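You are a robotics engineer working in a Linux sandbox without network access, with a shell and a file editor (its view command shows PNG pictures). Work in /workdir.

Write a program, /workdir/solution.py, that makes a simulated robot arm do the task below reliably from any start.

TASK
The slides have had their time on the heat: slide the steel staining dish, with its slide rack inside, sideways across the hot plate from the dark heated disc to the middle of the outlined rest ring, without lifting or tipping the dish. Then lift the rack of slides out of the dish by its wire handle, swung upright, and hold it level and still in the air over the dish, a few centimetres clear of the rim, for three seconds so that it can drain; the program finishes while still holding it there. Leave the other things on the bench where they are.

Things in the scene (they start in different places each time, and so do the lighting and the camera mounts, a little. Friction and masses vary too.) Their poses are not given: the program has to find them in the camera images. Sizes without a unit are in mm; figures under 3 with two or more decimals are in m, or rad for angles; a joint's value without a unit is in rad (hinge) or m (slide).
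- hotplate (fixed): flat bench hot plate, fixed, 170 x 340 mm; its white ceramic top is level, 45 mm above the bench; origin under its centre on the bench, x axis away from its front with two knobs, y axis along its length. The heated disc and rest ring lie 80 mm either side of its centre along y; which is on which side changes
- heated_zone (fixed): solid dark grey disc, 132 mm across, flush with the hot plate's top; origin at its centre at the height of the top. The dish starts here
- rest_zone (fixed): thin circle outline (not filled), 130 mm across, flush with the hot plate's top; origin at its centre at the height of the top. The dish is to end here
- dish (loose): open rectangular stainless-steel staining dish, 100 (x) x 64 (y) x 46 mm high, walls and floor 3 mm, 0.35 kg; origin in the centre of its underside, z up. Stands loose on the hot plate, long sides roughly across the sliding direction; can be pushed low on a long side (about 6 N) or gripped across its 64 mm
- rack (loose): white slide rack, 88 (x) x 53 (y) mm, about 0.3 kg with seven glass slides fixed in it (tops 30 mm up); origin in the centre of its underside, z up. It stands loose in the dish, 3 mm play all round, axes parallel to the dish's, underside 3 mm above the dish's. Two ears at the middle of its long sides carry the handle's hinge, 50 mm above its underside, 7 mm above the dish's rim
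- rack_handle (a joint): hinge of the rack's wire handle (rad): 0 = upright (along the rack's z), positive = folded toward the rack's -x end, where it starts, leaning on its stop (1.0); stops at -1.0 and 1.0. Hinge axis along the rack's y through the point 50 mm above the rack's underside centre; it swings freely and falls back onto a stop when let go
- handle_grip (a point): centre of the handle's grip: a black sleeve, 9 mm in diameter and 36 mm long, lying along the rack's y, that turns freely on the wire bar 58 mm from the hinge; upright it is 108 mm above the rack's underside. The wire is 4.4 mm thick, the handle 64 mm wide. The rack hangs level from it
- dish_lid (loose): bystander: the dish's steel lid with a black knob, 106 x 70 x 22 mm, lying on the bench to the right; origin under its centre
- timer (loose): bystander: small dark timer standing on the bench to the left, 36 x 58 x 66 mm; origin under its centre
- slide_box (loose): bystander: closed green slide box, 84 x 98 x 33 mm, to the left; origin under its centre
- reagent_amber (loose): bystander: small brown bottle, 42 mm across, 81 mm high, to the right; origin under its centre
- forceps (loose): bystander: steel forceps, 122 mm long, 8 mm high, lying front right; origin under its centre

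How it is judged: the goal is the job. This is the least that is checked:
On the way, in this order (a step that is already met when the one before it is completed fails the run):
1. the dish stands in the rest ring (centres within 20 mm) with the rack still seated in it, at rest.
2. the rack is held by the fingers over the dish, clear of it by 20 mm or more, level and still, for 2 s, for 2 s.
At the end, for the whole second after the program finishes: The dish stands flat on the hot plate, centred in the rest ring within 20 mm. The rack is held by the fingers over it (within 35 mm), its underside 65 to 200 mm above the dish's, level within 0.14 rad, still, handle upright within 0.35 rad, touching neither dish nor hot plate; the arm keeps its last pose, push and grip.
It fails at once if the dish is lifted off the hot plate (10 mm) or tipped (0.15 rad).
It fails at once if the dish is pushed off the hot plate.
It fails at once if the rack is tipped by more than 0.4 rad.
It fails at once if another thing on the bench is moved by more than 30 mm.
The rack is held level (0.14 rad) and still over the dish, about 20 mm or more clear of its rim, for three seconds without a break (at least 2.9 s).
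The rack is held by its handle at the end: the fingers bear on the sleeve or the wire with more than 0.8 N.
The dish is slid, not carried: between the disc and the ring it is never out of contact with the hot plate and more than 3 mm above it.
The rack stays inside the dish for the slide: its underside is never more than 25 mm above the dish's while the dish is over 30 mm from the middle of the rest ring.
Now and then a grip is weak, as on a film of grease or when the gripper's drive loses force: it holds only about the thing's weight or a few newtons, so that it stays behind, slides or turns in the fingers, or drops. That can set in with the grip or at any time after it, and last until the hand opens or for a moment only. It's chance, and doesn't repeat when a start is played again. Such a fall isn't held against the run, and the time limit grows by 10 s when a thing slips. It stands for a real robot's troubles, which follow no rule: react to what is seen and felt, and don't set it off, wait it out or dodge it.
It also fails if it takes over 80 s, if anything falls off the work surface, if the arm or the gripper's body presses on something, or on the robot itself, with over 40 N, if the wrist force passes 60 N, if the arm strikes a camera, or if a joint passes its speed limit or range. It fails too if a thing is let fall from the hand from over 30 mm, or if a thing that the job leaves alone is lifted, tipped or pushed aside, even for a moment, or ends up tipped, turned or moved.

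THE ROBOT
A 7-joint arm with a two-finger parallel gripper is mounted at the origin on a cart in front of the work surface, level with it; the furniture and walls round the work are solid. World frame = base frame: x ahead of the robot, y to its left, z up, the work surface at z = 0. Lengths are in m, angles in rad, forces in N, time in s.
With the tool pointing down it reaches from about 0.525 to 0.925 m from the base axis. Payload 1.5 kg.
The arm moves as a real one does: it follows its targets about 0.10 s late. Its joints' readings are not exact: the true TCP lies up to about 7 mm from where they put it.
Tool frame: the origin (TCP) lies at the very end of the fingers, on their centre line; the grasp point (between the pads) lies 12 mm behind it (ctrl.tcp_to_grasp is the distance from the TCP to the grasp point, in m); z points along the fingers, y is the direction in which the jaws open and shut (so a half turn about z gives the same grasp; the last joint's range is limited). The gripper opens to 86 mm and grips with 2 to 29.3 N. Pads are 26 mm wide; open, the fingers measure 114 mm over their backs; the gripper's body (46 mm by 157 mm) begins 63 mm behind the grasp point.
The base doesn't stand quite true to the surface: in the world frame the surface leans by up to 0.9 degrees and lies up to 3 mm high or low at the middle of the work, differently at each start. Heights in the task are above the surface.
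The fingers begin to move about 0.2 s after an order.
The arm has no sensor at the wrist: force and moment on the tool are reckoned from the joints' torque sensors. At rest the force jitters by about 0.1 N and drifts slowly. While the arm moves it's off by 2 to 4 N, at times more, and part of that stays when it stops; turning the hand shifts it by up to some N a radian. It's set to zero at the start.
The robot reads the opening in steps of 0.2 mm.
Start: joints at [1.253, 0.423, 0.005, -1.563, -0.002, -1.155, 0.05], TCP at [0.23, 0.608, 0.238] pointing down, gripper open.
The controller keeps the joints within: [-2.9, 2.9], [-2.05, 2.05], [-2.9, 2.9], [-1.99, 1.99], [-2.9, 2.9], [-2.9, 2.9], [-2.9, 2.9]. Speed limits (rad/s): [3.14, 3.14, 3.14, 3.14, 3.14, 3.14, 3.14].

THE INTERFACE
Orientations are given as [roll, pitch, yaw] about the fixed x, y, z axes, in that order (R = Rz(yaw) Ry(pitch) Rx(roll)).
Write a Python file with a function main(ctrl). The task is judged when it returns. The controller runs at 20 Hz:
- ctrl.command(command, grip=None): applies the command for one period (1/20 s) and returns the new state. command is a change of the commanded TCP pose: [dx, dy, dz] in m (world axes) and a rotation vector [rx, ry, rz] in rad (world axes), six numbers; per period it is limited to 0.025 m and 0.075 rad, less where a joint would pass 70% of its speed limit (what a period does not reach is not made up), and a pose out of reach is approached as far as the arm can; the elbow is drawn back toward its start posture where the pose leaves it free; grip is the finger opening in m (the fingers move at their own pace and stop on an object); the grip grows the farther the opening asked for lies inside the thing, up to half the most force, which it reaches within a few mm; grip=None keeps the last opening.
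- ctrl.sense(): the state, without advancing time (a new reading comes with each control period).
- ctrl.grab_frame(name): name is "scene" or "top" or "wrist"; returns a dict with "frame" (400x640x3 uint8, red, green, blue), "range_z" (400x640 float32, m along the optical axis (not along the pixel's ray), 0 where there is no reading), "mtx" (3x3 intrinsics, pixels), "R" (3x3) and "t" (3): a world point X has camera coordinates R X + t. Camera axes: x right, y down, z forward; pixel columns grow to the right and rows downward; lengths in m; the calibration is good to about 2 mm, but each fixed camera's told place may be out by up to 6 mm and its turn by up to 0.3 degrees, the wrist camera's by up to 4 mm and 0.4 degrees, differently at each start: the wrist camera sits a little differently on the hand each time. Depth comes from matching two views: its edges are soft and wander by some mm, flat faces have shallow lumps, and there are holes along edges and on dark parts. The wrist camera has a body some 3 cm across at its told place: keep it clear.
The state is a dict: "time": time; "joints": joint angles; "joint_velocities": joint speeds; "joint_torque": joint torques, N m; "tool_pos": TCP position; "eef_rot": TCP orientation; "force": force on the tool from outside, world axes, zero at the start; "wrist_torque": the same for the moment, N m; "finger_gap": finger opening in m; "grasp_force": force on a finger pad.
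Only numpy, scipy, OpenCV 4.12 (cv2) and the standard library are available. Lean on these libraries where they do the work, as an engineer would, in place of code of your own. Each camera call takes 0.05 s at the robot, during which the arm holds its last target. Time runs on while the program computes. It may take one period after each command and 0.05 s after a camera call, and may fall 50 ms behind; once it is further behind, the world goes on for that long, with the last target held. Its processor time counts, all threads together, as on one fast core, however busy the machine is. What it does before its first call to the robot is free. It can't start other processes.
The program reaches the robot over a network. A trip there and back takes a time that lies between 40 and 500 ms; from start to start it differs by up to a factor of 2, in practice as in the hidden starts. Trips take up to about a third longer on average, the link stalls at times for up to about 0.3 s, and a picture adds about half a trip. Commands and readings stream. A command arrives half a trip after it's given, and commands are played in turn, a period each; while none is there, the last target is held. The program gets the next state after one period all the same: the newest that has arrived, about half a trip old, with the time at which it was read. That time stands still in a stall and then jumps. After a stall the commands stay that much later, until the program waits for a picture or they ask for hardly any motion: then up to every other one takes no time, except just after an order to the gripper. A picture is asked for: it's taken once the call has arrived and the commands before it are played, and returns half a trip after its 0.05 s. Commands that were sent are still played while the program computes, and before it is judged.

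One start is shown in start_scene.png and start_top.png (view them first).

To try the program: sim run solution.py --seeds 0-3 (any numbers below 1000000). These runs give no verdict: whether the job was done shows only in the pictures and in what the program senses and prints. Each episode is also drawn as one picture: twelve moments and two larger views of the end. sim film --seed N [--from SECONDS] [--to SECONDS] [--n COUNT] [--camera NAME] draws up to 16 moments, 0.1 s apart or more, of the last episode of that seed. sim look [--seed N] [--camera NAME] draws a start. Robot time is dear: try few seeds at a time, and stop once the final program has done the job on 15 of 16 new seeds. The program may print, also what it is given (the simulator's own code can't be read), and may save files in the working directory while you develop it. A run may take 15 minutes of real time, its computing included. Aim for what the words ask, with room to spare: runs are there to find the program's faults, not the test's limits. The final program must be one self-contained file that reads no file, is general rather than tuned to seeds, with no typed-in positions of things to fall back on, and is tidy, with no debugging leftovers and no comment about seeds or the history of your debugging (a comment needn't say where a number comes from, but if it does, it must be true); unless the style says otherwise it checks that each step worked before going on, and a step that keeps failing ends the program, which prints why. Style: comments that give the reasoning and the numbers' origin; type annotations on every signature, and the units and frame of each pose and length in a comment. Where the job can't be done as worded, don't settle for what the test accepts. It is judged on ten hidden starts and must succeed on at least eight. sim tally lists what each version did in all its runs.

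View /workdir/start_scene.png

View /workdir/start_top.png

```bash
cd /workdir; ls -la; sim --help; sim run --help; sim look --help; sim film --help; python3 --version; nproc
```

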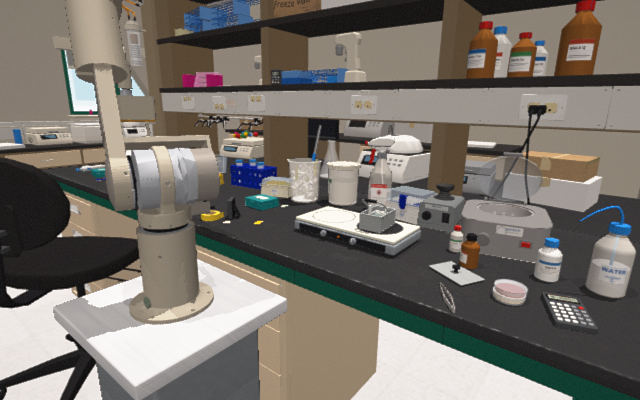

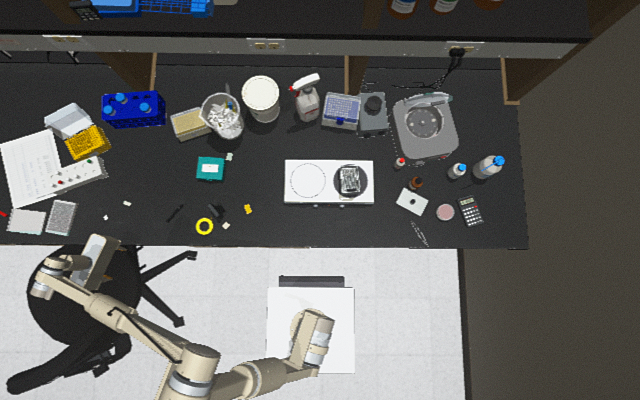

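```text
total 860
drwxr-xr-x  3 agent agent   4096 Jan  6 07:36 .
drwxr-xr-x 23 root  root    4096 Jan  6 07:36 ..
drwxr-xr-x  2 agent agent   4096 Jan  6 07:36 pics
-rw-r--r--  1 agent agent 401857 Jan  1  1970 start_scene.png
-rw-r--r--  1 agent agent 462493 Jan  1  1970 start_top.png
usage: sim [-h] {run,look,film,tally} ...

positional arguments:
  {run,look,film,tally}

options:
  -h, --help            show this help message and exit
usage: sim run [-h] [--seeds SEEDS] [--film] program

positional arguments:
  program

options:
  -h, --help     show this help message and exit
  --seeds SEEDS
  --film
usage: sim look [-h] [--seed SEED] [--camera CAMERA]

options:
  -h, --help       show this help message and exit
  --seed SEED
  --camera CAMERA
usage: sim film [-h] [--seed SEED] [--from START] [--to STOP] [--n N]
                [--camera CAMERA]

options:
  -h, --help       show this help message and exit
  --seed SEED
  --from START
  --to STOP
  --n N
  --camera CAMERA
Python 3.13.15
4
```

```bash
cd /workdir; mkdir -p d; cat > p0.py <<'E'
import numpy as np, pickle, time
def main(ctrl):
    s=ctrl.sense(); print(s, ctrl.tcp_to_grasp, [a for a in dir(ctrl) if not a.startswith('_')])
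    fr={n:ctrl.grab_frame(n) for n in ('scene','top','wrist')}
    for n,f in fr.items(): print(n,f['mtx'],f['R'],-f['R'].T@f['t'], f.keys(), ctrl.sense()['time'])
    pickle.dump((s,fr),open('d/p0_%d.pkl'%int(time.time()*1000),'wb'))
E
sim run p0.py --seeds 0-1; ls d pics; sim look --seed 2 --camera top;  sim look --seed 3 --camera wrist
```

```text
seed 0: ran (1.68 s)
  peaks (forces smoothed over 0.04 s; joint_speed as a share of its limit): {'wrist_N': 0.08, 'joint_speed': 0.0}
  printed:
    {'time': 0.0, 'joints': array([ 1.25330035,  0.42363717,  0.00499243, -1.56470867, -0.00205795,
           -1.15538769,  0.04960198]), 'joint_velocities': array([-0.00094754, -0.00017568, -0.00046322,  0.00048026,  0.00020521,
            0.00060572,  0.00037381]), 'joint_torque': array([ -0.08294267, -24.21261931,  -0.72858507,   7.79406037,
            -0.33184046,  -0.02445474,   0.04136162]), 'tool_pos': array([0.22978863, 0.6073949 , 0.23738724]), 'eef_rot': array([-3.14152760e+00,  2.14114752e-03,  1.20908426e+00]), 'force': array([0., 0., 0.]), 'wrist_torque': array([-0.00235917, -0.001526  , -0.00354856]), 'grasp_force': 0.0, 'finger_gap': 0.086328} 0.0115 ['IKError', 'command', 'grab_frame', 'sense', 'tcp_to_grasp']
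    scene [[362.49029452   0.         325.60752595]
     [  0.         362.49029452 201.53444952]
     [  0.           0.           1.        ]] [[ 0.60022302 -0.79890502 -0.03851095]
     [-0.21715581 -0.11643228 -0.96916814]
     [ 0.76978938  0.5900799  -0.2433722 ]] [-0.3296008  -0.63439709  0.36698605] dict_keys(['frame', 'range_z', 'mtx', 'R', 't']) 0.3583
    top [[374.34914847   0.         317.15141951]
     [  0.         374.34914847 197.45050454]
     [  0.           0.           1.        ]] [[ 0.00259244 -0.99997865 -0.00599847]
     [-0.98405741 -0.00148434 -0.17784489]
     [ 0.17783219  0.00636389 -0.98404025]] [ 0.2536642  -0.00282474  1.41091192] dict_keys(['frame', 'range_z', 'mtx', 'R', 't']) 0.3583
    wrist [[337.11208675   0.         314.25693692]
     [  0.         337.11208675 190.77024846]
     [  0.           0.           1.        ]] [[ 9.35069190e-01 -3.54465026e-01 -3.93647706e-04]
     [-3.40036566e-01 -8.97319821e-01  2.81411217e-01]
     [-1.00103662e-01 -2.63005104e-01 -9.59587188e-01]] [0.26330632 0.6710574  0.37158868] dict_keys(['frame', 'range_z', 'mtx', 'R', 't']) 0.3583
seed 1: ran (1.87 s)
  peaks (forces smoothed over 0.04 s; joint_speed as a share of its limit): {'wrist_N': 0.11, 'joint_speed': 0.0}
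  printed:
    {'time': 0.0, 'joints': array([ 1.25330956,  0.42362785,  0.00499821, -1.56471802, -0.00205181,
           -1.15539382,  0.0495995 ]), 'joint_velocities': array([-7.58336782e-04, -8.59369358e-05,  1.11282880e-03,  1.22187018e-03,
            6.45849388e-04, -6.80873751e-04,  7.09160441e-04]), 'joint_torque': array([-2.66550765e-01, -2.38645529e+01, -7.66832775e-01,  7.90880471e+00,
           -3.05005846e-01,  1.06695802e-02,  4.06604402e-02]), 'tool_pos': array([0.22977658, 0.60739323, 0.23738877]), 'eef_rot': array([-3.14151997e+00,  2.14767270e-03,  1.20909876e+00]), 'force': array([0., 0., 0.]), 'wrist_torque': array([ 0.00350175, -0.00801185,  0.00237039]), 'grasp_force': 0.0, 'finger_gap': 0.086328} 0.0115 ['IKError', 'command', 'grab_frame', 'sense', 'tcp_to_grasp']
    scene [[362.49029452   0.         325.60752595]
     [  0.         362.49029452 201.53444952]
     [  0.           0.           1.        ]] [[ 0.60341156 -0.79735525 -0.01091294]
     [-0.21459654 -0.14918871 -0.96524145]
     [ 0.76801225  0.58477972 -0.26113187]] [-0.30884196 -0.61261855  0.38212645] dict_keys(['frame', 'range_z', 'mtx', 'R', 't']) 0.5333
    top [[374.34914847   0.         317.15141951]
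     [  0.         374.34914847 197.45050454]
     [  0.           0.           1.        ]] [[-0.01903937 -0.99980699  0.00484545]
     [-0.98974179  0.01816093 -0.14170877]
     [ 0.14159342 -0.00749379 -0.98989653]] [ 2.70522690e-01 -5.82380128e-04  1.40612753e+00] dict_keys(['frame', 'range_z', 'mtx', 'R', 't']) 0.5333
    wrist [[337.11208675   0.         314.25693692]
     [  0.         337.11208675 190.77024846]
     [  0.           0.           1.        ]] [[ 9.35073766e-01 -3.54452917e-01 -4.26736923e-04]
     [-3.40067548e-01 -8.97462276e-01  2.80919075e-01]
     [-9.99555658e-02 -2.62534938e-01 -9.59731364e-01]] [0.26326842 0.67098695 0.37197325] dict_keys(['frame', 'range_z', 'mtx', 'R', 't']) 0.5333
2 run
d:
p0_1799221020041.pkl
p0_1799221020194.pkl

pics:
picture: /workdir/pics/look_1.png
picture: /workdir/pics/look_2.png
```

View /workdir/pics/look_1.png

View /workdir/pics/look_2.png

```bash
cd /workdir; cat > v0.py <<'E'
import pickle,glob,numpy as np,cv2
from scipy.spatial.transform import Rotation as Ro
def cloud(f):
    K=f['mtx'];z=f['range_z'];v,u=np.mgrid[:400,:640]
    P=np.dstack([(u-K[0,2])/K[0,0]*z,(v-K[1,2])/K[1,1]*z,z])
    return (P-f['t'])@f['R']
rows=[]
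for p in sorted(glob.glob('d/p0*')):
    s,fr=pickle.load(open(p,'rb'))
    Rt=Ro.from_euler('xyz',s['eef_rot']).as_matrix();w=fr['wrist']
    print(Rt, Rt.T@(-w['R'].T@w['t']-s['tool_pos']), Rt.T@w['R'].T)
    f=fr['top'];W=cloud(f)
    print(W[180,330],W[180,350],W[180,307],W[220,330])
    a=cv2.resize(f['frame'][120:250,250:430,::-1],None,fx=4,fy=4,interpolation=cv2.INTER_CUBIC)
    h=cv2.applyColorMap(np.clip((W[120:250,250:430,2]+.02)/.16*255,0,255).astype('u1'),cv2.COLORMAP_JET);h[f['range_z'][120:250,250:430]==0]=0
    rows.append(np.hstack([a,cv2.resize(h,None,fx=4,fy=4,interpolation=0)]))
cv2.imwrite('v.png',np.vstack(rows))
E
python3 v0.py
```

View /workdir/v.png

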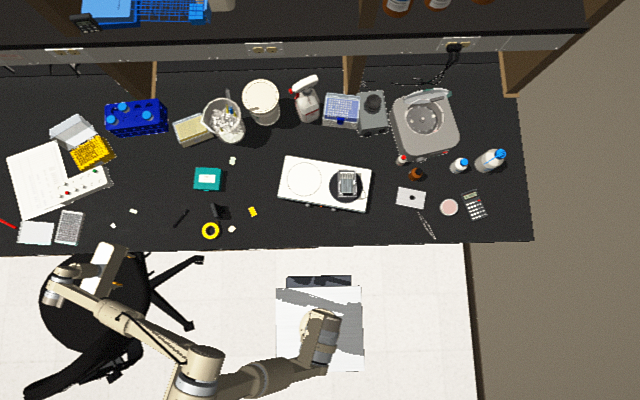

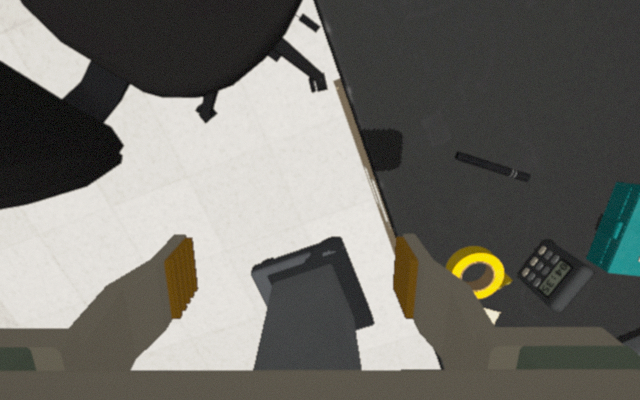

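```text
[[ 3.53875221e-01  9.35292285e-01 -8.18541874e-04]
 [ 9.35290192e-01 -3.53876162e-01 -1.97957735e-03]
 [-2.14114588e-03 -6.50508143e-05 -9.99997706e-01]] [ 0.07111664  0.00881146 -0.13435459] [[-6.29003201e-04 -9.60187485e-01 -2.79355684e-01]
 [ 9.99999748e-01 -5.11789194e-04 -4.92524304e-04]
 [ 3.29944452e-04 -2.79355923e-01  9.60187565e-01]]
[ 0.56634832 -0.04179071  0.04730767] [ 0.56091955 -0.11439439  0.07137141] [0.56646361 0.04410199 0.04634886] [ 0.42060576 -0.04228912  0.01093685]
[[ 3.53861652e-01  9.35297410e-01 -8.27959393e-04]
 [ 9.35295311e-01 -3.53862613e-01 -1.98299188e-03]
 [-2.14767105e-03 -7.26817537e-05 -9.99997691e-01]] [ 0.07104134  0.00881161 -0.13473801] [[-6.30487137e-04 -9.60332444e-01 -2.78856950e-01]
 [ 9.99999738e-01 -5.06368723e-04 -5.17127719e-04]
 [ 3.55410088e-04 -2.78857203e-01  9.60332512e-01]]
[ 0.52969833 -0.05967798  0.04411386] [ 0.53741673 -0.13839282 -0.00374429] [0.52575415 0.02486918 0.07277241] [ 0.38495013 -0.05787349  0.00146472]
```

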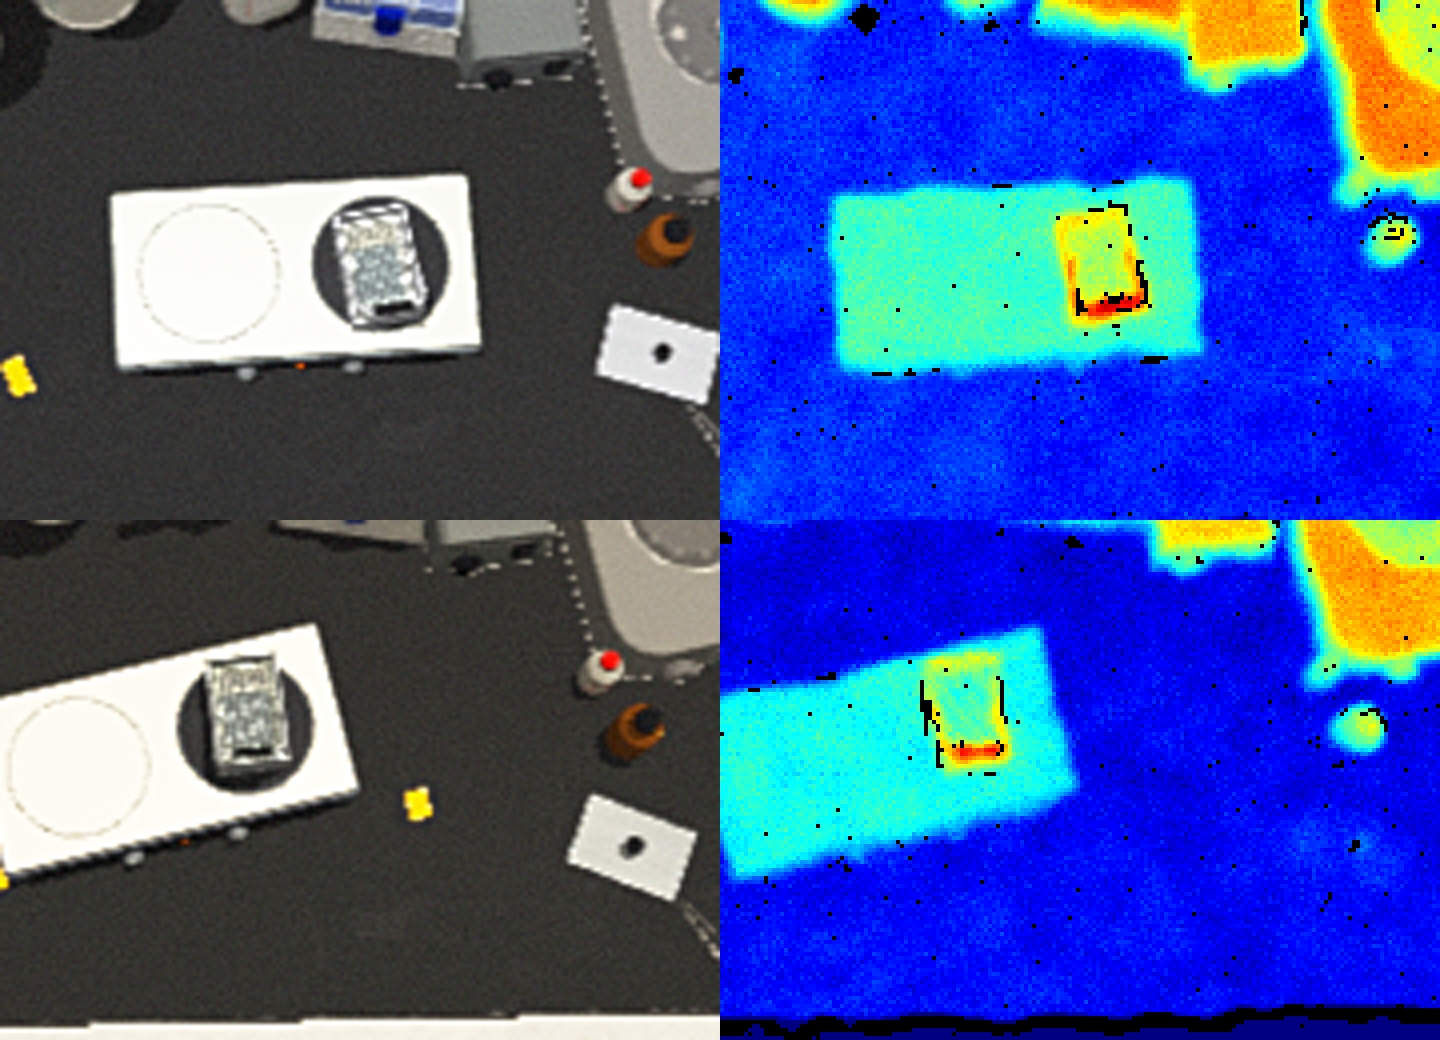

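```bash
cd /workdir; cat > p1.py <<'E'
import numpy as np, pickle, time, cv2
from scipy.spatial.transform import Rotation as Ro
def cloud(f):
    K=f['mtx'];z=f['range_z'];v,u=np.mgrid[:400,:640]
    P=np.dstack([(u-K[0,2])/K[0,0]*z,(v-K[1,2])/K[1,1]*z,z])
    return (P-f['t'])@f['R']
def down(y): return Ro.from_euler('xyz',[np.pi,0,y])
def main(ctrl):
    log=[];fr=[]
    s=ctrl.sense(); st={'p':s['tool_pos'].copy(),'r':Ro.from_euler('xyz',s['eef_rot'])}
    def cmd(c,g=None):
        s=ctrl.command(c,g); log.append((s,st['p'].copy())); return s
    def go(p,r,T,g=None):
        n=int(T*20);p0=st['p'];r0=st['r'];dv=(r*r0.inv()).as_rotvec();pr=0
        for i in range(1,n+1):
            a=i/n;a=a*a*(3-2*a)
            st['p']=p0+(p-p0)*a
            cmd(np.r_[(p-p0)*(a-pr),dv*(a-pr)],g);pr=a
        st['p']=np.array(p);st['r']=r
    def pic(tag):
        for i in range(8):cmd(np.zeros(6))
        f=ctrl.grab_frame('wrist');s=cmd(np.zeros(6));fr.append((tag,f,s))
        print(tag,round(s['time'],2),st['p'].round(4),s['tool_pos'].round(4),s['eef_rot'].round(3),s['joints'].round(2),s['force'].round(1),s['finger_gap'])
    f=ctrl.grab_frame('top');fr.append(('top',f,s));fr.append(('scene',ctrl.grab_frame('scene'),s))
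    W=cloud(f);m=((f['frame'].min(2)>170)&(abs(W[...,2]-.045)<.02)&(abs(W[...,1])<.35)&(W[...,0]>.4)&(W[...,0]<.75)).astype('u1')
    n,l,stt,_=cv2.connectedComponentsWithStats(m);k=1+stt[1:,4].argmax()
    (cx,cy),wh,a=cv2.minAreaRect(W[l==k][:,:2].astype('f4'));print(cx,cy,wh,a)
    go(np.array([.5,.38,.25]),down(.6),1.5);go(np.array([cx+.02,cy,.25]),down(0),2);pic('mid')
    go(np.array([cx+.02,cy-.08,.18]),down(0),1.5);pic('R')
    go(np.array([cx+.02,cy+.08,.18]),down(0),1.5);pic('L')
    go(np.array([cx+.02,cy-.08,.18]),down(np.pi/2),2.5);pic('R90')
    go(np.array([cx+.02,cy-.08,.18]),down(-np.pi/2),4,.04);pic('R-90')
    go(np.array([.45,cy-.08,.18]),down(-np.pi/2),2,0.0);pic('in')
    pickle.dump((log,fr),open('d/p1_%d.pkl'%int(time.time()*1000),'wb'))
E
sim run p1.py --seeds 0-2; ls d pics
```

```text
seed 0: ran (20.16 s)
  peaks (forces smoothed over 0.04 s; joint_speed as a share of its limit): {'wrist_N': 0.87, 'joint_speed': 0.35}
  printed:
    0.5419588088989258 -0.015840113162994385 (0.1684170365333557, 0.33743515610694885) 3.1668694019317627
    mid 4.33 [ 0.562  -0.0158  0.25  ] [ 0.5635 -0.015   0.2504] [ 3.141e+00 -1.000e-03  1.000e-03] [ 0.28  0.31 -0.31 -1.72  0.1  -1.12 -0.06] [ 2.4 -2.2 -1.3] 0.086328
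    R 6.42 [ 0.562  -0.0958  0.18  ] [ 0.5621 -0.0951  0.1797] [-3.141e+00  0.000e+00  1.000e-03] [ 0.08  0.38 -0.24 -1.78  0.11 -0.99 -0.2 ] [ 3.2 -2.3 -1. ] 0.086328
    L 8.51 [0.562  0.0642 0.18  ] [0.562  0.0659 0.1815] [-3.141e+00 -3.000e-03  2.000e-03] [ 0.3   0.36 -0.16 -1.81  0.06 -0.98  0.11] [ 2.3 -2.7  0.2] 0.086328
    R90 11.63 [ 0.562  -0.0958  0.18  ] [ 0.5624 -0.0952  0.1813] [ 3.141e+00 -2.000e-03  1.571e+00] [-0.14  0.34  0.03 -1.82 -0.01 -0.98 -1.68] [-3.   0.6 -0.8] 0.086328
    R-90 16.22 [ 0.562  -0.0958  0.18  ] [ 0.5626 -0.0955  0.1813] [-3.141e+00 -2.000e-03 -1.571e+00] [ 0.21  0.43 -0.41 -1.76  0.2  -1.    1.3 ] [-0.7 -6.1 -0.5] 0.039894000000000006
    in 18.8 [ 0.45   -0.0958  0.18  ] [ 0.4503 -0.0951  0.1812] [-3.141e+00 -2.000e-03 -1.570e+00] [ 0.41  0.28 -0.62 -1.99  0.2  -0.93  1.26] [-0.6 -7.6 -0.6] 0.000436
seed 1: ran (20.71 s)
  peaks (forces smoothed over 0.04 s; joint_speed as a share of its limit): {'wrist_N': 0.94, 'joint_speed': 0.35}
  printed:
    0.548254668712616 0.08815692365169525 (0.16443680226802826, 0.33461904525756836) 13.002768516540527
    mid 4.49 [0.5683 0.0882 0.25  ] [0.5692 0.089  0.2502] [ 3.141e+00 -1.000e-03  0.000e+00] [ 0.41  0.32 -0.24 -1.7   0.08 -1.13  0.14] [-3.3  0.3 -1.1] 0.086328
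    R 6.66 [0.5683 0.0082 0.18  ] [0.5684 0.0089 0.1802] [-3.142e+00 -1.000e-03  1.000e-03] [ 0.23  0.37 -0.2  -1.79  0.09 -0.98 -0.  ] [-2.9  1.4 -0.2] 0.086328
    L 8.81 [0.5683 0.1682 0.18  ] [0.5687 0.1695 0.1807] [ 3.141e+00 -2.000e-03  1.000e-03] [ 0.42  0.4  -0.1  -1.75  0.05 -1.    0.3 ] [-3.1  0.9  0.5] 0.086328
    R90 11.97 [0.5683 0.0082 0.18  ] [0.5681 0.0086 0.1811] [-3.141e+00 -2.000e-03  1.571e+00] [ 0.02  0.33  0.05 -1.83 -0.02 -0.98 -1.48] [ 1.6  0.4 -0.7] 0.086328
    R-90 16.66 [0.5683 0.0082 0.18  ] [0.5699 0.0087 0.1817] [-3.140e+00 -2.000e-03 -1.571e+00] [ 0.39  0.42 -0.41 -1.76  0.19 -1.    1.48] [-3.9  4.7  0.5] 0.039894000000000006
    in 19.31 [0.45   0.0082 0.18  ] [0.4515 0.0093 0.182 ] [-3.139e+00 -2.000e-03 -1.570e+00] [ 0.77  0.32 -0.77 -1.99  0.27 -0.94  1.44] [-2.2  2.6  0.1] 0.000436
seed 2: ran (20.61 s)
  peaks (forces smoothed over 0.04 s; joint_speed as a share of its limit): {'wrist_N': 0.91, 'joint_speed': 0.35}
  printed:
    0.5420911908149719 -0.03357851505279541 (0.33736667037010193, 0.1687881201505661) 78.318359375
    mid 4.4 [ 0.5621 -0.0336  0.25  ] [ 0.5634 -0.0332  0.2499] [3.141e+00 0.000e+00 1.000e-03] [ 0.25  0.32 -0.31 -1.72  0.1  -1.12 -0.09] [ 1.1 -0.9  1.3] 0.086328
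    R 6.53 [ 0.5621 -0.1136  0.18  ] [ 0.5621 -0.1133  0.1791] [-3.141e+00  2.000e-03  1.000e-03] [ 0.04  0.39 -0.23 -1.78  0.11 -0.99 -0.23] [-0.9 -1.5 -0.4] 0.086328
    L 8.63 [0.5621 0.0464 0.18  ] [0.5616 0.0477 0.18  ] [ 3.141e+00 -0.000e+00  2.000e-03] [ 0.27  0.36 -0.15 -1.81  0.06 -0.98  0.08] [-0.9 -2.1 -0.3] 0.086328
    R90 11.86 [ 0.5621 -0.1136  0.18  ] [ 0.5624 -0.1133  0.1807] [ 3.141e+00 -1.000e-03  1.571e+00] [-0.17  0.34  0.03 -1.82 -0.01 -0.98 -1.71] [ 0.9 -0.5  0.2] 0.086328
    R-90 16.48 [ 0.5621 -0.1136  0.18  ] [ 0.5625 -0.1136  0.1809] [-3.141e+00 -1.000e-03 -1.571e+00] [ 0.17  0.43 -0.4  -1.75  0.19 -1.    1.27] [-0.6  0.1 -0.2] 0.039894000000000006
    in 19.23 [ 0.45   -0.1136  0.18  ] [ 0.4502 -0.1133  0.1808] [-3.141e+00 -1.000e-03 -1.570e+00] [ 0.32  0.27 -0.56 -1.98  0.18 -0.93  1.24] [-1.8  1.1 -0.2] 0.000436
seed 0 drawn, picture: /workdir/pics/film_5_0.png
seed 1 drawn, picture: /workdir/pics/film_5_1.png
seed 2 drawn, picture: /workdir/pics/film_5_2.png
3 run
d:
p0_1799221020041.pkl
p0_1799221020194.pkl
p1_1799221110427.pkl
p1_1799221110489.pkl
p1_1799221111693.pkl

pics:
film_5_0.png
film_5_1.png
film_5_2.png
look_1.png
look_2.png
```

```bash
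cd /workdir; cat > c.py <<'E'
import pickle,glob,numpy as np,cv2,sys
from scipy.spatial.transform import Rotation as Ro
np.set_printoptions(precision=4,suppress=True,linewidth=170)
def cloud(f):
    K=f['mtx'];z=f['range_z'];v,u=np.mgrid[:400,:640]
    P=np.dstack([(u-K[0,2])/K[0,0]*z,(v-K[1,2])/K[1,1]*z,z])
    return (P-f['t'])@f['R']
def hm(f):
    W=cloud(f)
    h=cv2.applyColorMap(np.clip((W[...,2]-.02)/.18*255,0,255).astype('u1'),cv2.COLORMAP_JET);h[f['range_z']==0]=0
    return h
E
cat > v1.py <<'E'
from c import *
for i,p in enumerate(sorted(glob.glob('d/p1*'))):
    log,fr=pickle.load(open(p,'rb'))
    F={t:f for t,f,s in fr}
    cv2.imwrite('v%d.png'%i,np.vstack([np.hstack([F[a]['frame'][...,::-1],hm(F[a]),F[b]['frame'][...,::-1]]) for a,b in (('mid','L'),('R','R-90'),('R90','in'))]))
E
python3 v1.py
```

View /workdir/v0.png

View /workdir/v2.png

View /workdir/pics/film_5_0.png

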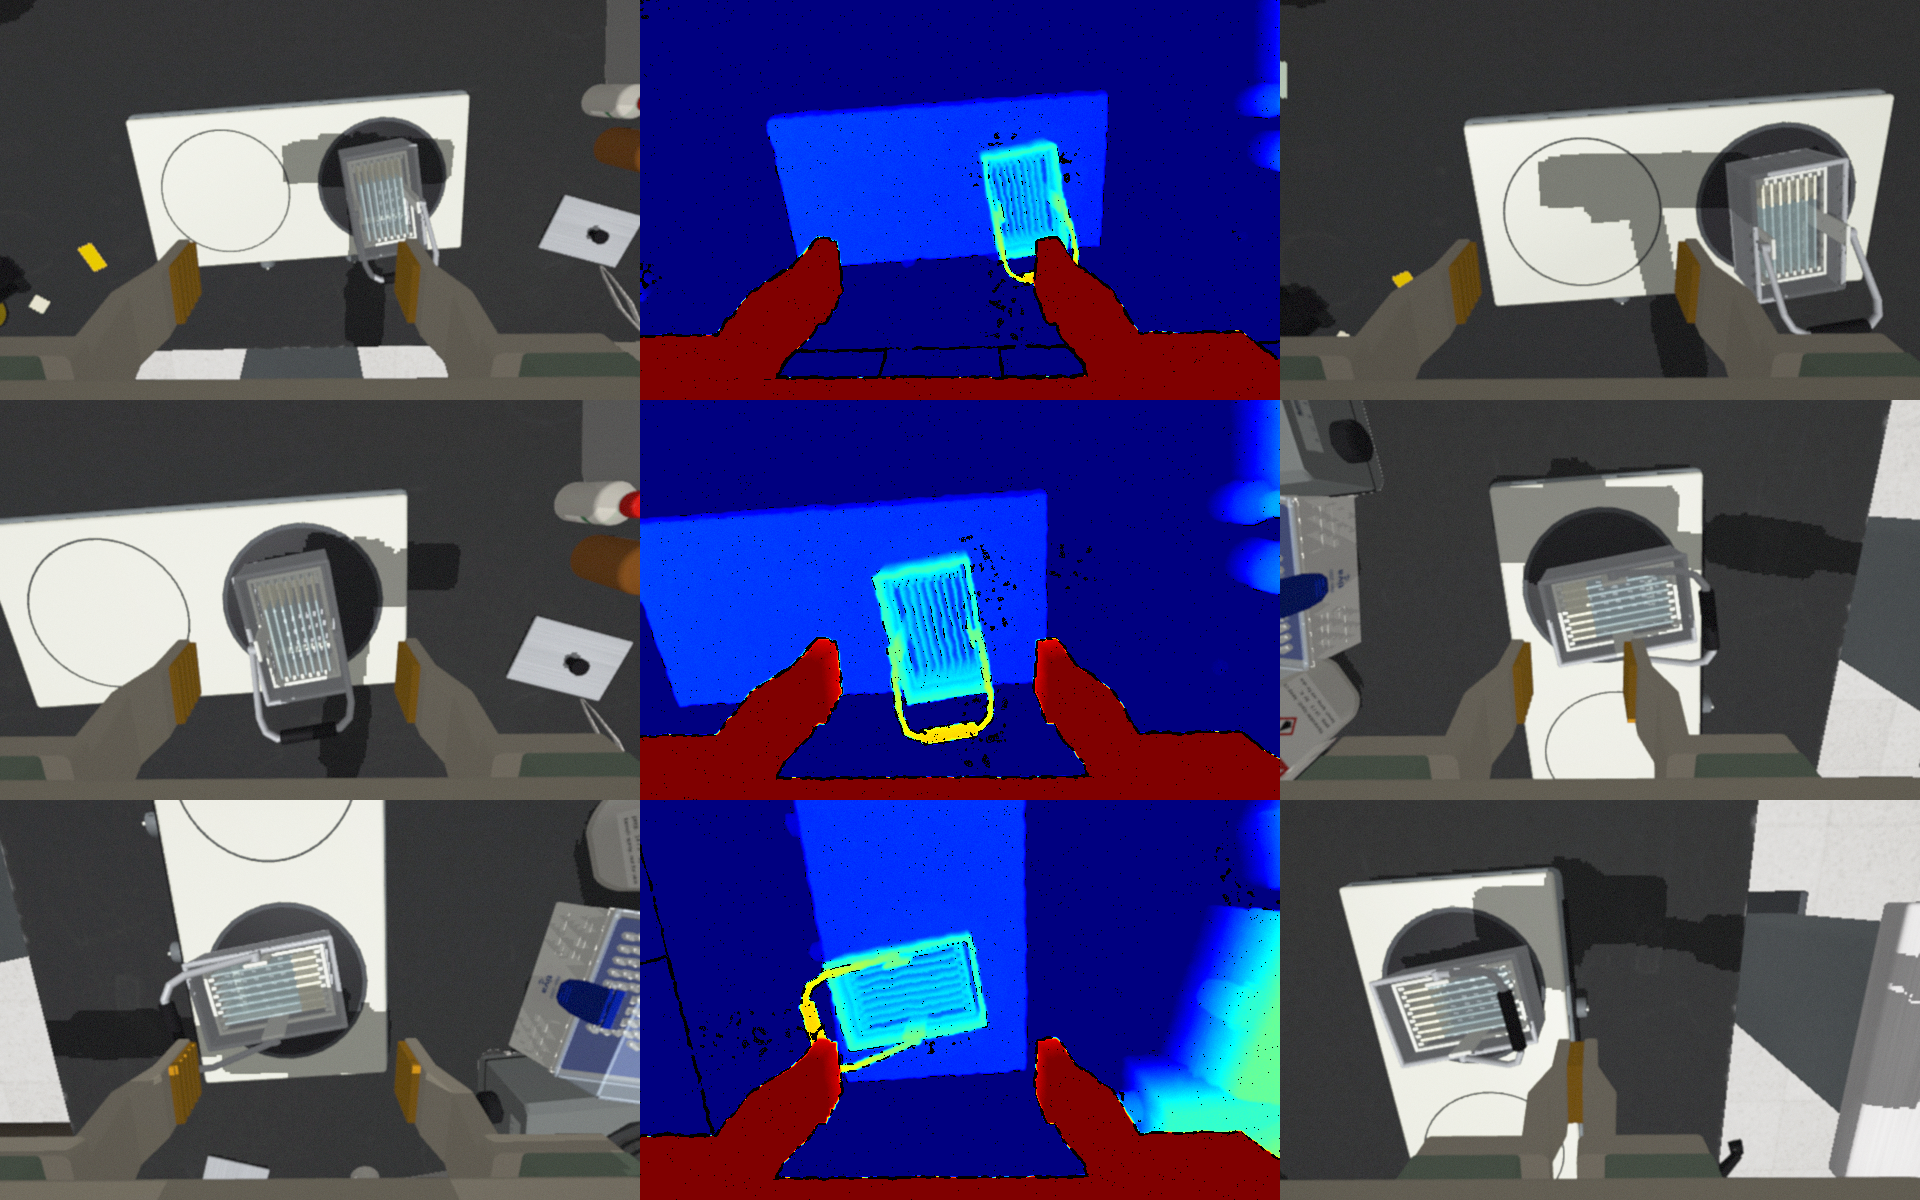

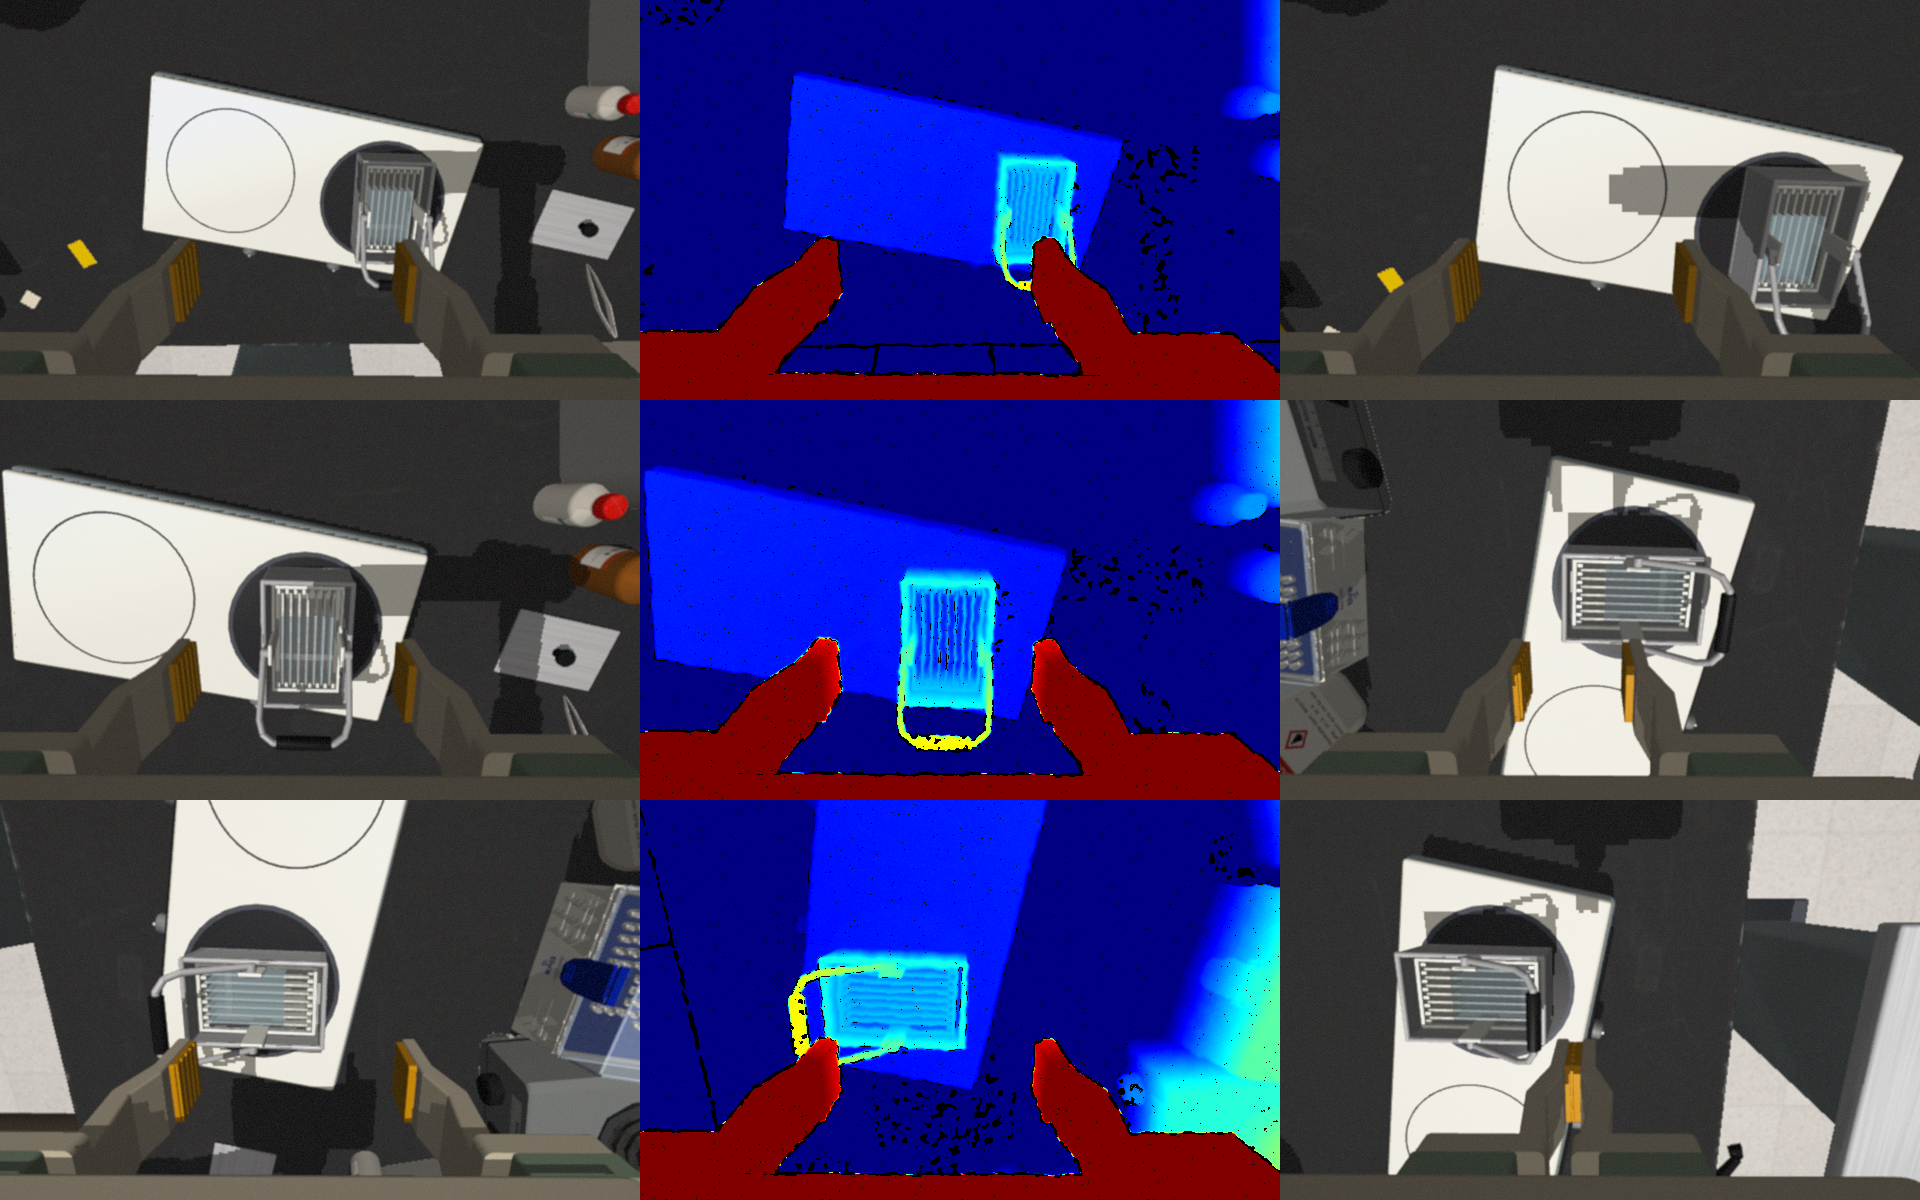

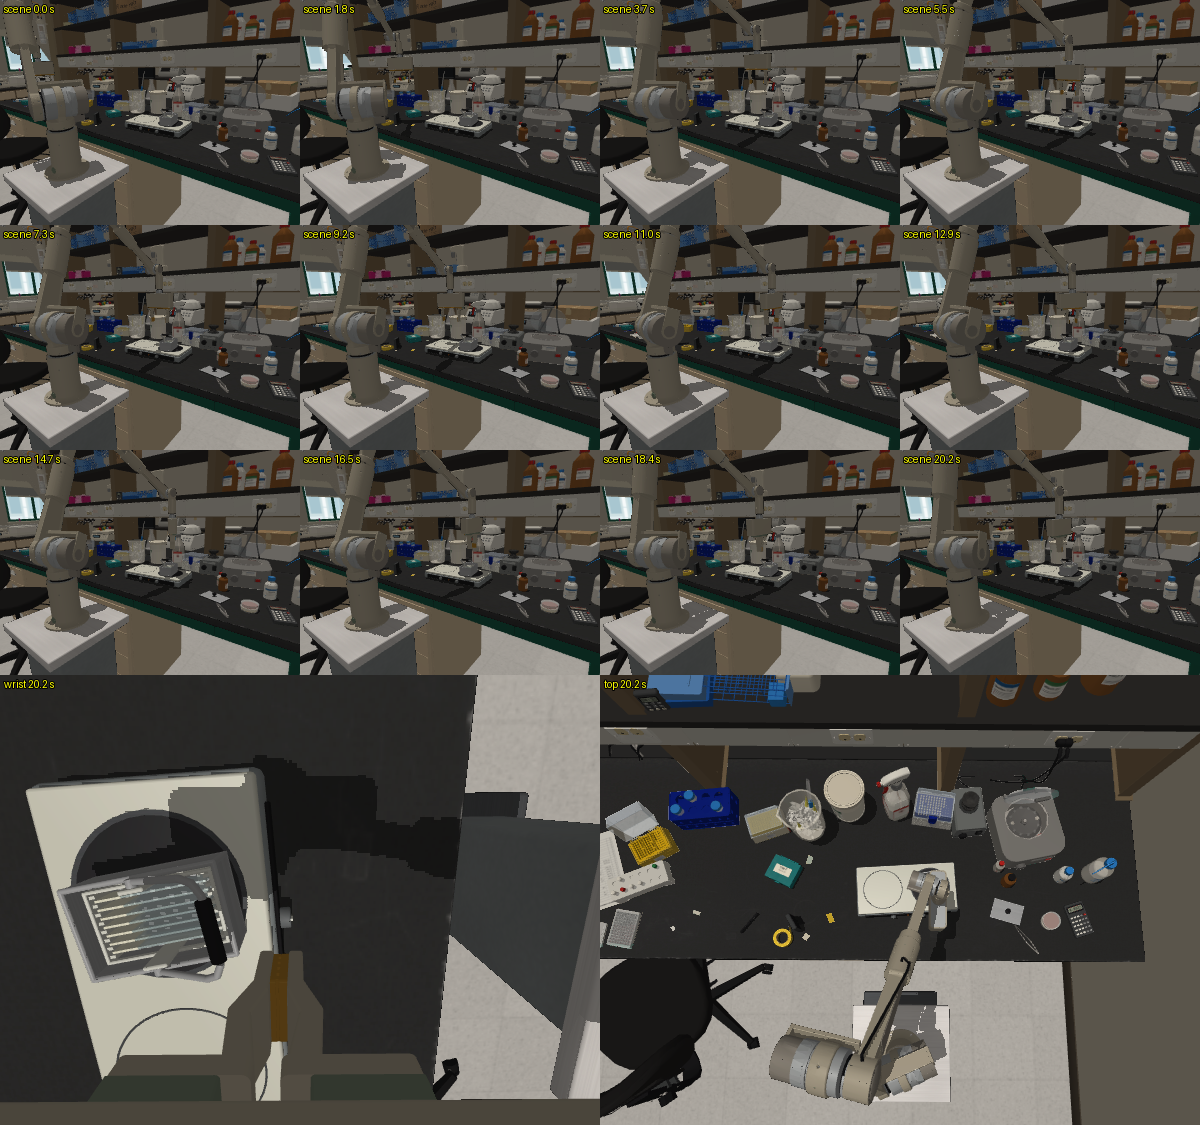

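```bash
cd /workdir; cat > v2.py <<'E'
from c import *
import matplotlib; matplotlib.use('Agg'); import matplotlib.pyplot as plt
fig,ax=plt.subplots(3,4,figsize=(20,14))
crops=[]
for i,p in enumerate(sorted(glob.glob('d/p1*'))):
    log,fr=pickle.load(open(p,'rb'))
    for t,f,s in fr[2:]:
        Rt=Ro.from_euler('xyz',s['eef_rot']).as_matrix()
        W=cloud(f);T=(W-s['tool_pos'])@Rt
        m=(f['frame'].min(2)>120)&(abs(W[...,2]-.045)<.012);m=cv2.erode(m.astype('u1'),np.ones((7,7)))>0
        P=W[m];A=np.c_[P[:,:2]-[.55,0],np.ones(len(P))];c=np.linalg.lstsq(A,P[:,2],rcond=None)[0]
        print(i,t,Rt.T@(-f['R'].T@f['t']-s['tool_pos']),'plane',c,np.std(A@c-P[:,2]).round(4))
        if t=='mid':
            m=(f['range_z']>0)&(T[...,2]<.02)
            col=f['frame'][m]/255
            ax[i,0].scatter(T[m][:,1]*1e3,-T[m][:,2]*1e3,c=col,s=2);ax[i,0].axis('equal');ax[i,0].grid()
            m&=abs(T[...,1])<.06
            ax[i,1].scatter(T[m][:,0]*1e3,-T[m][:,2]*1e3,c=f['frame'][m]/255,s=2);ax[i,1].axis('equal');ax[i,1].grid()
            crops.append(cv2.resize(f['frame'][225:335,150:440,::-1],None,fx=4,fy=4,interpolation=cv2.INTER_CUBIC))
        if t=='R':
            m=(f['range_z']>0)&(W[...,2]>.055)&(W[...,2]<.16)&(np.linalg.norm(W[...,:2]-s['tool_pos'][:2],axis=2)<.11)
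            ax[i,2].scatter(W[m][:,0]*1e3,W[m][:,2]*1e3,s=.5);ax[i,2].axis('equal');ax[i,2].grid()
    ax[i,3].plot([s['time'] for s,_ in log],[s['force'] for s,_ in log])
plt.tight_layout();plt.savefig('v.png',dpi=90);cv2.imwrite('v1.png',np.vstack(crops))
from scipy.optimize import least_squares
Q=np.array([s['joints'] for s,_ in log]);X=np.array([s['tool_pos'] for s,_ in log])
def fk(q,p,sg):
    R=Ro.identity(len(q));x=np.zeros((len(q),3))
    for j,a in enumerate('zyzyzyz'):
        R=R*Ro.from_euler(a,q[:,j]*sg[j])
        if j in(0,2,4,6): x+=R.apply([0,0,p[j//2]])
        if j==2:x+=R.apply([p[4],0,0])
        if j==3:x+=R.apply([p[5],0,0])
    return x
sg=[1,1,1,-1,1,-1,1]
r=least_squares(lambda p:(fk(Q,p,sg)-X).ravel(),[.3,.5,.5,.3,0,0]);print(r.x,np.abs(r.fun).max())
E
python3 v2.py
```

View /workdir/v.png

View /workdir/v1.png

```text
Traceback (most recent call last):
  File "/workdir/v2.py", line 2, in <module>
    import matplotlib; matplotlib.use('Agg'); import matplotlib.pyplot as plt
    ^^^^^^^^^^^^^^^^^
ModuleNotFoundError: No module named 'matplotlib'
```

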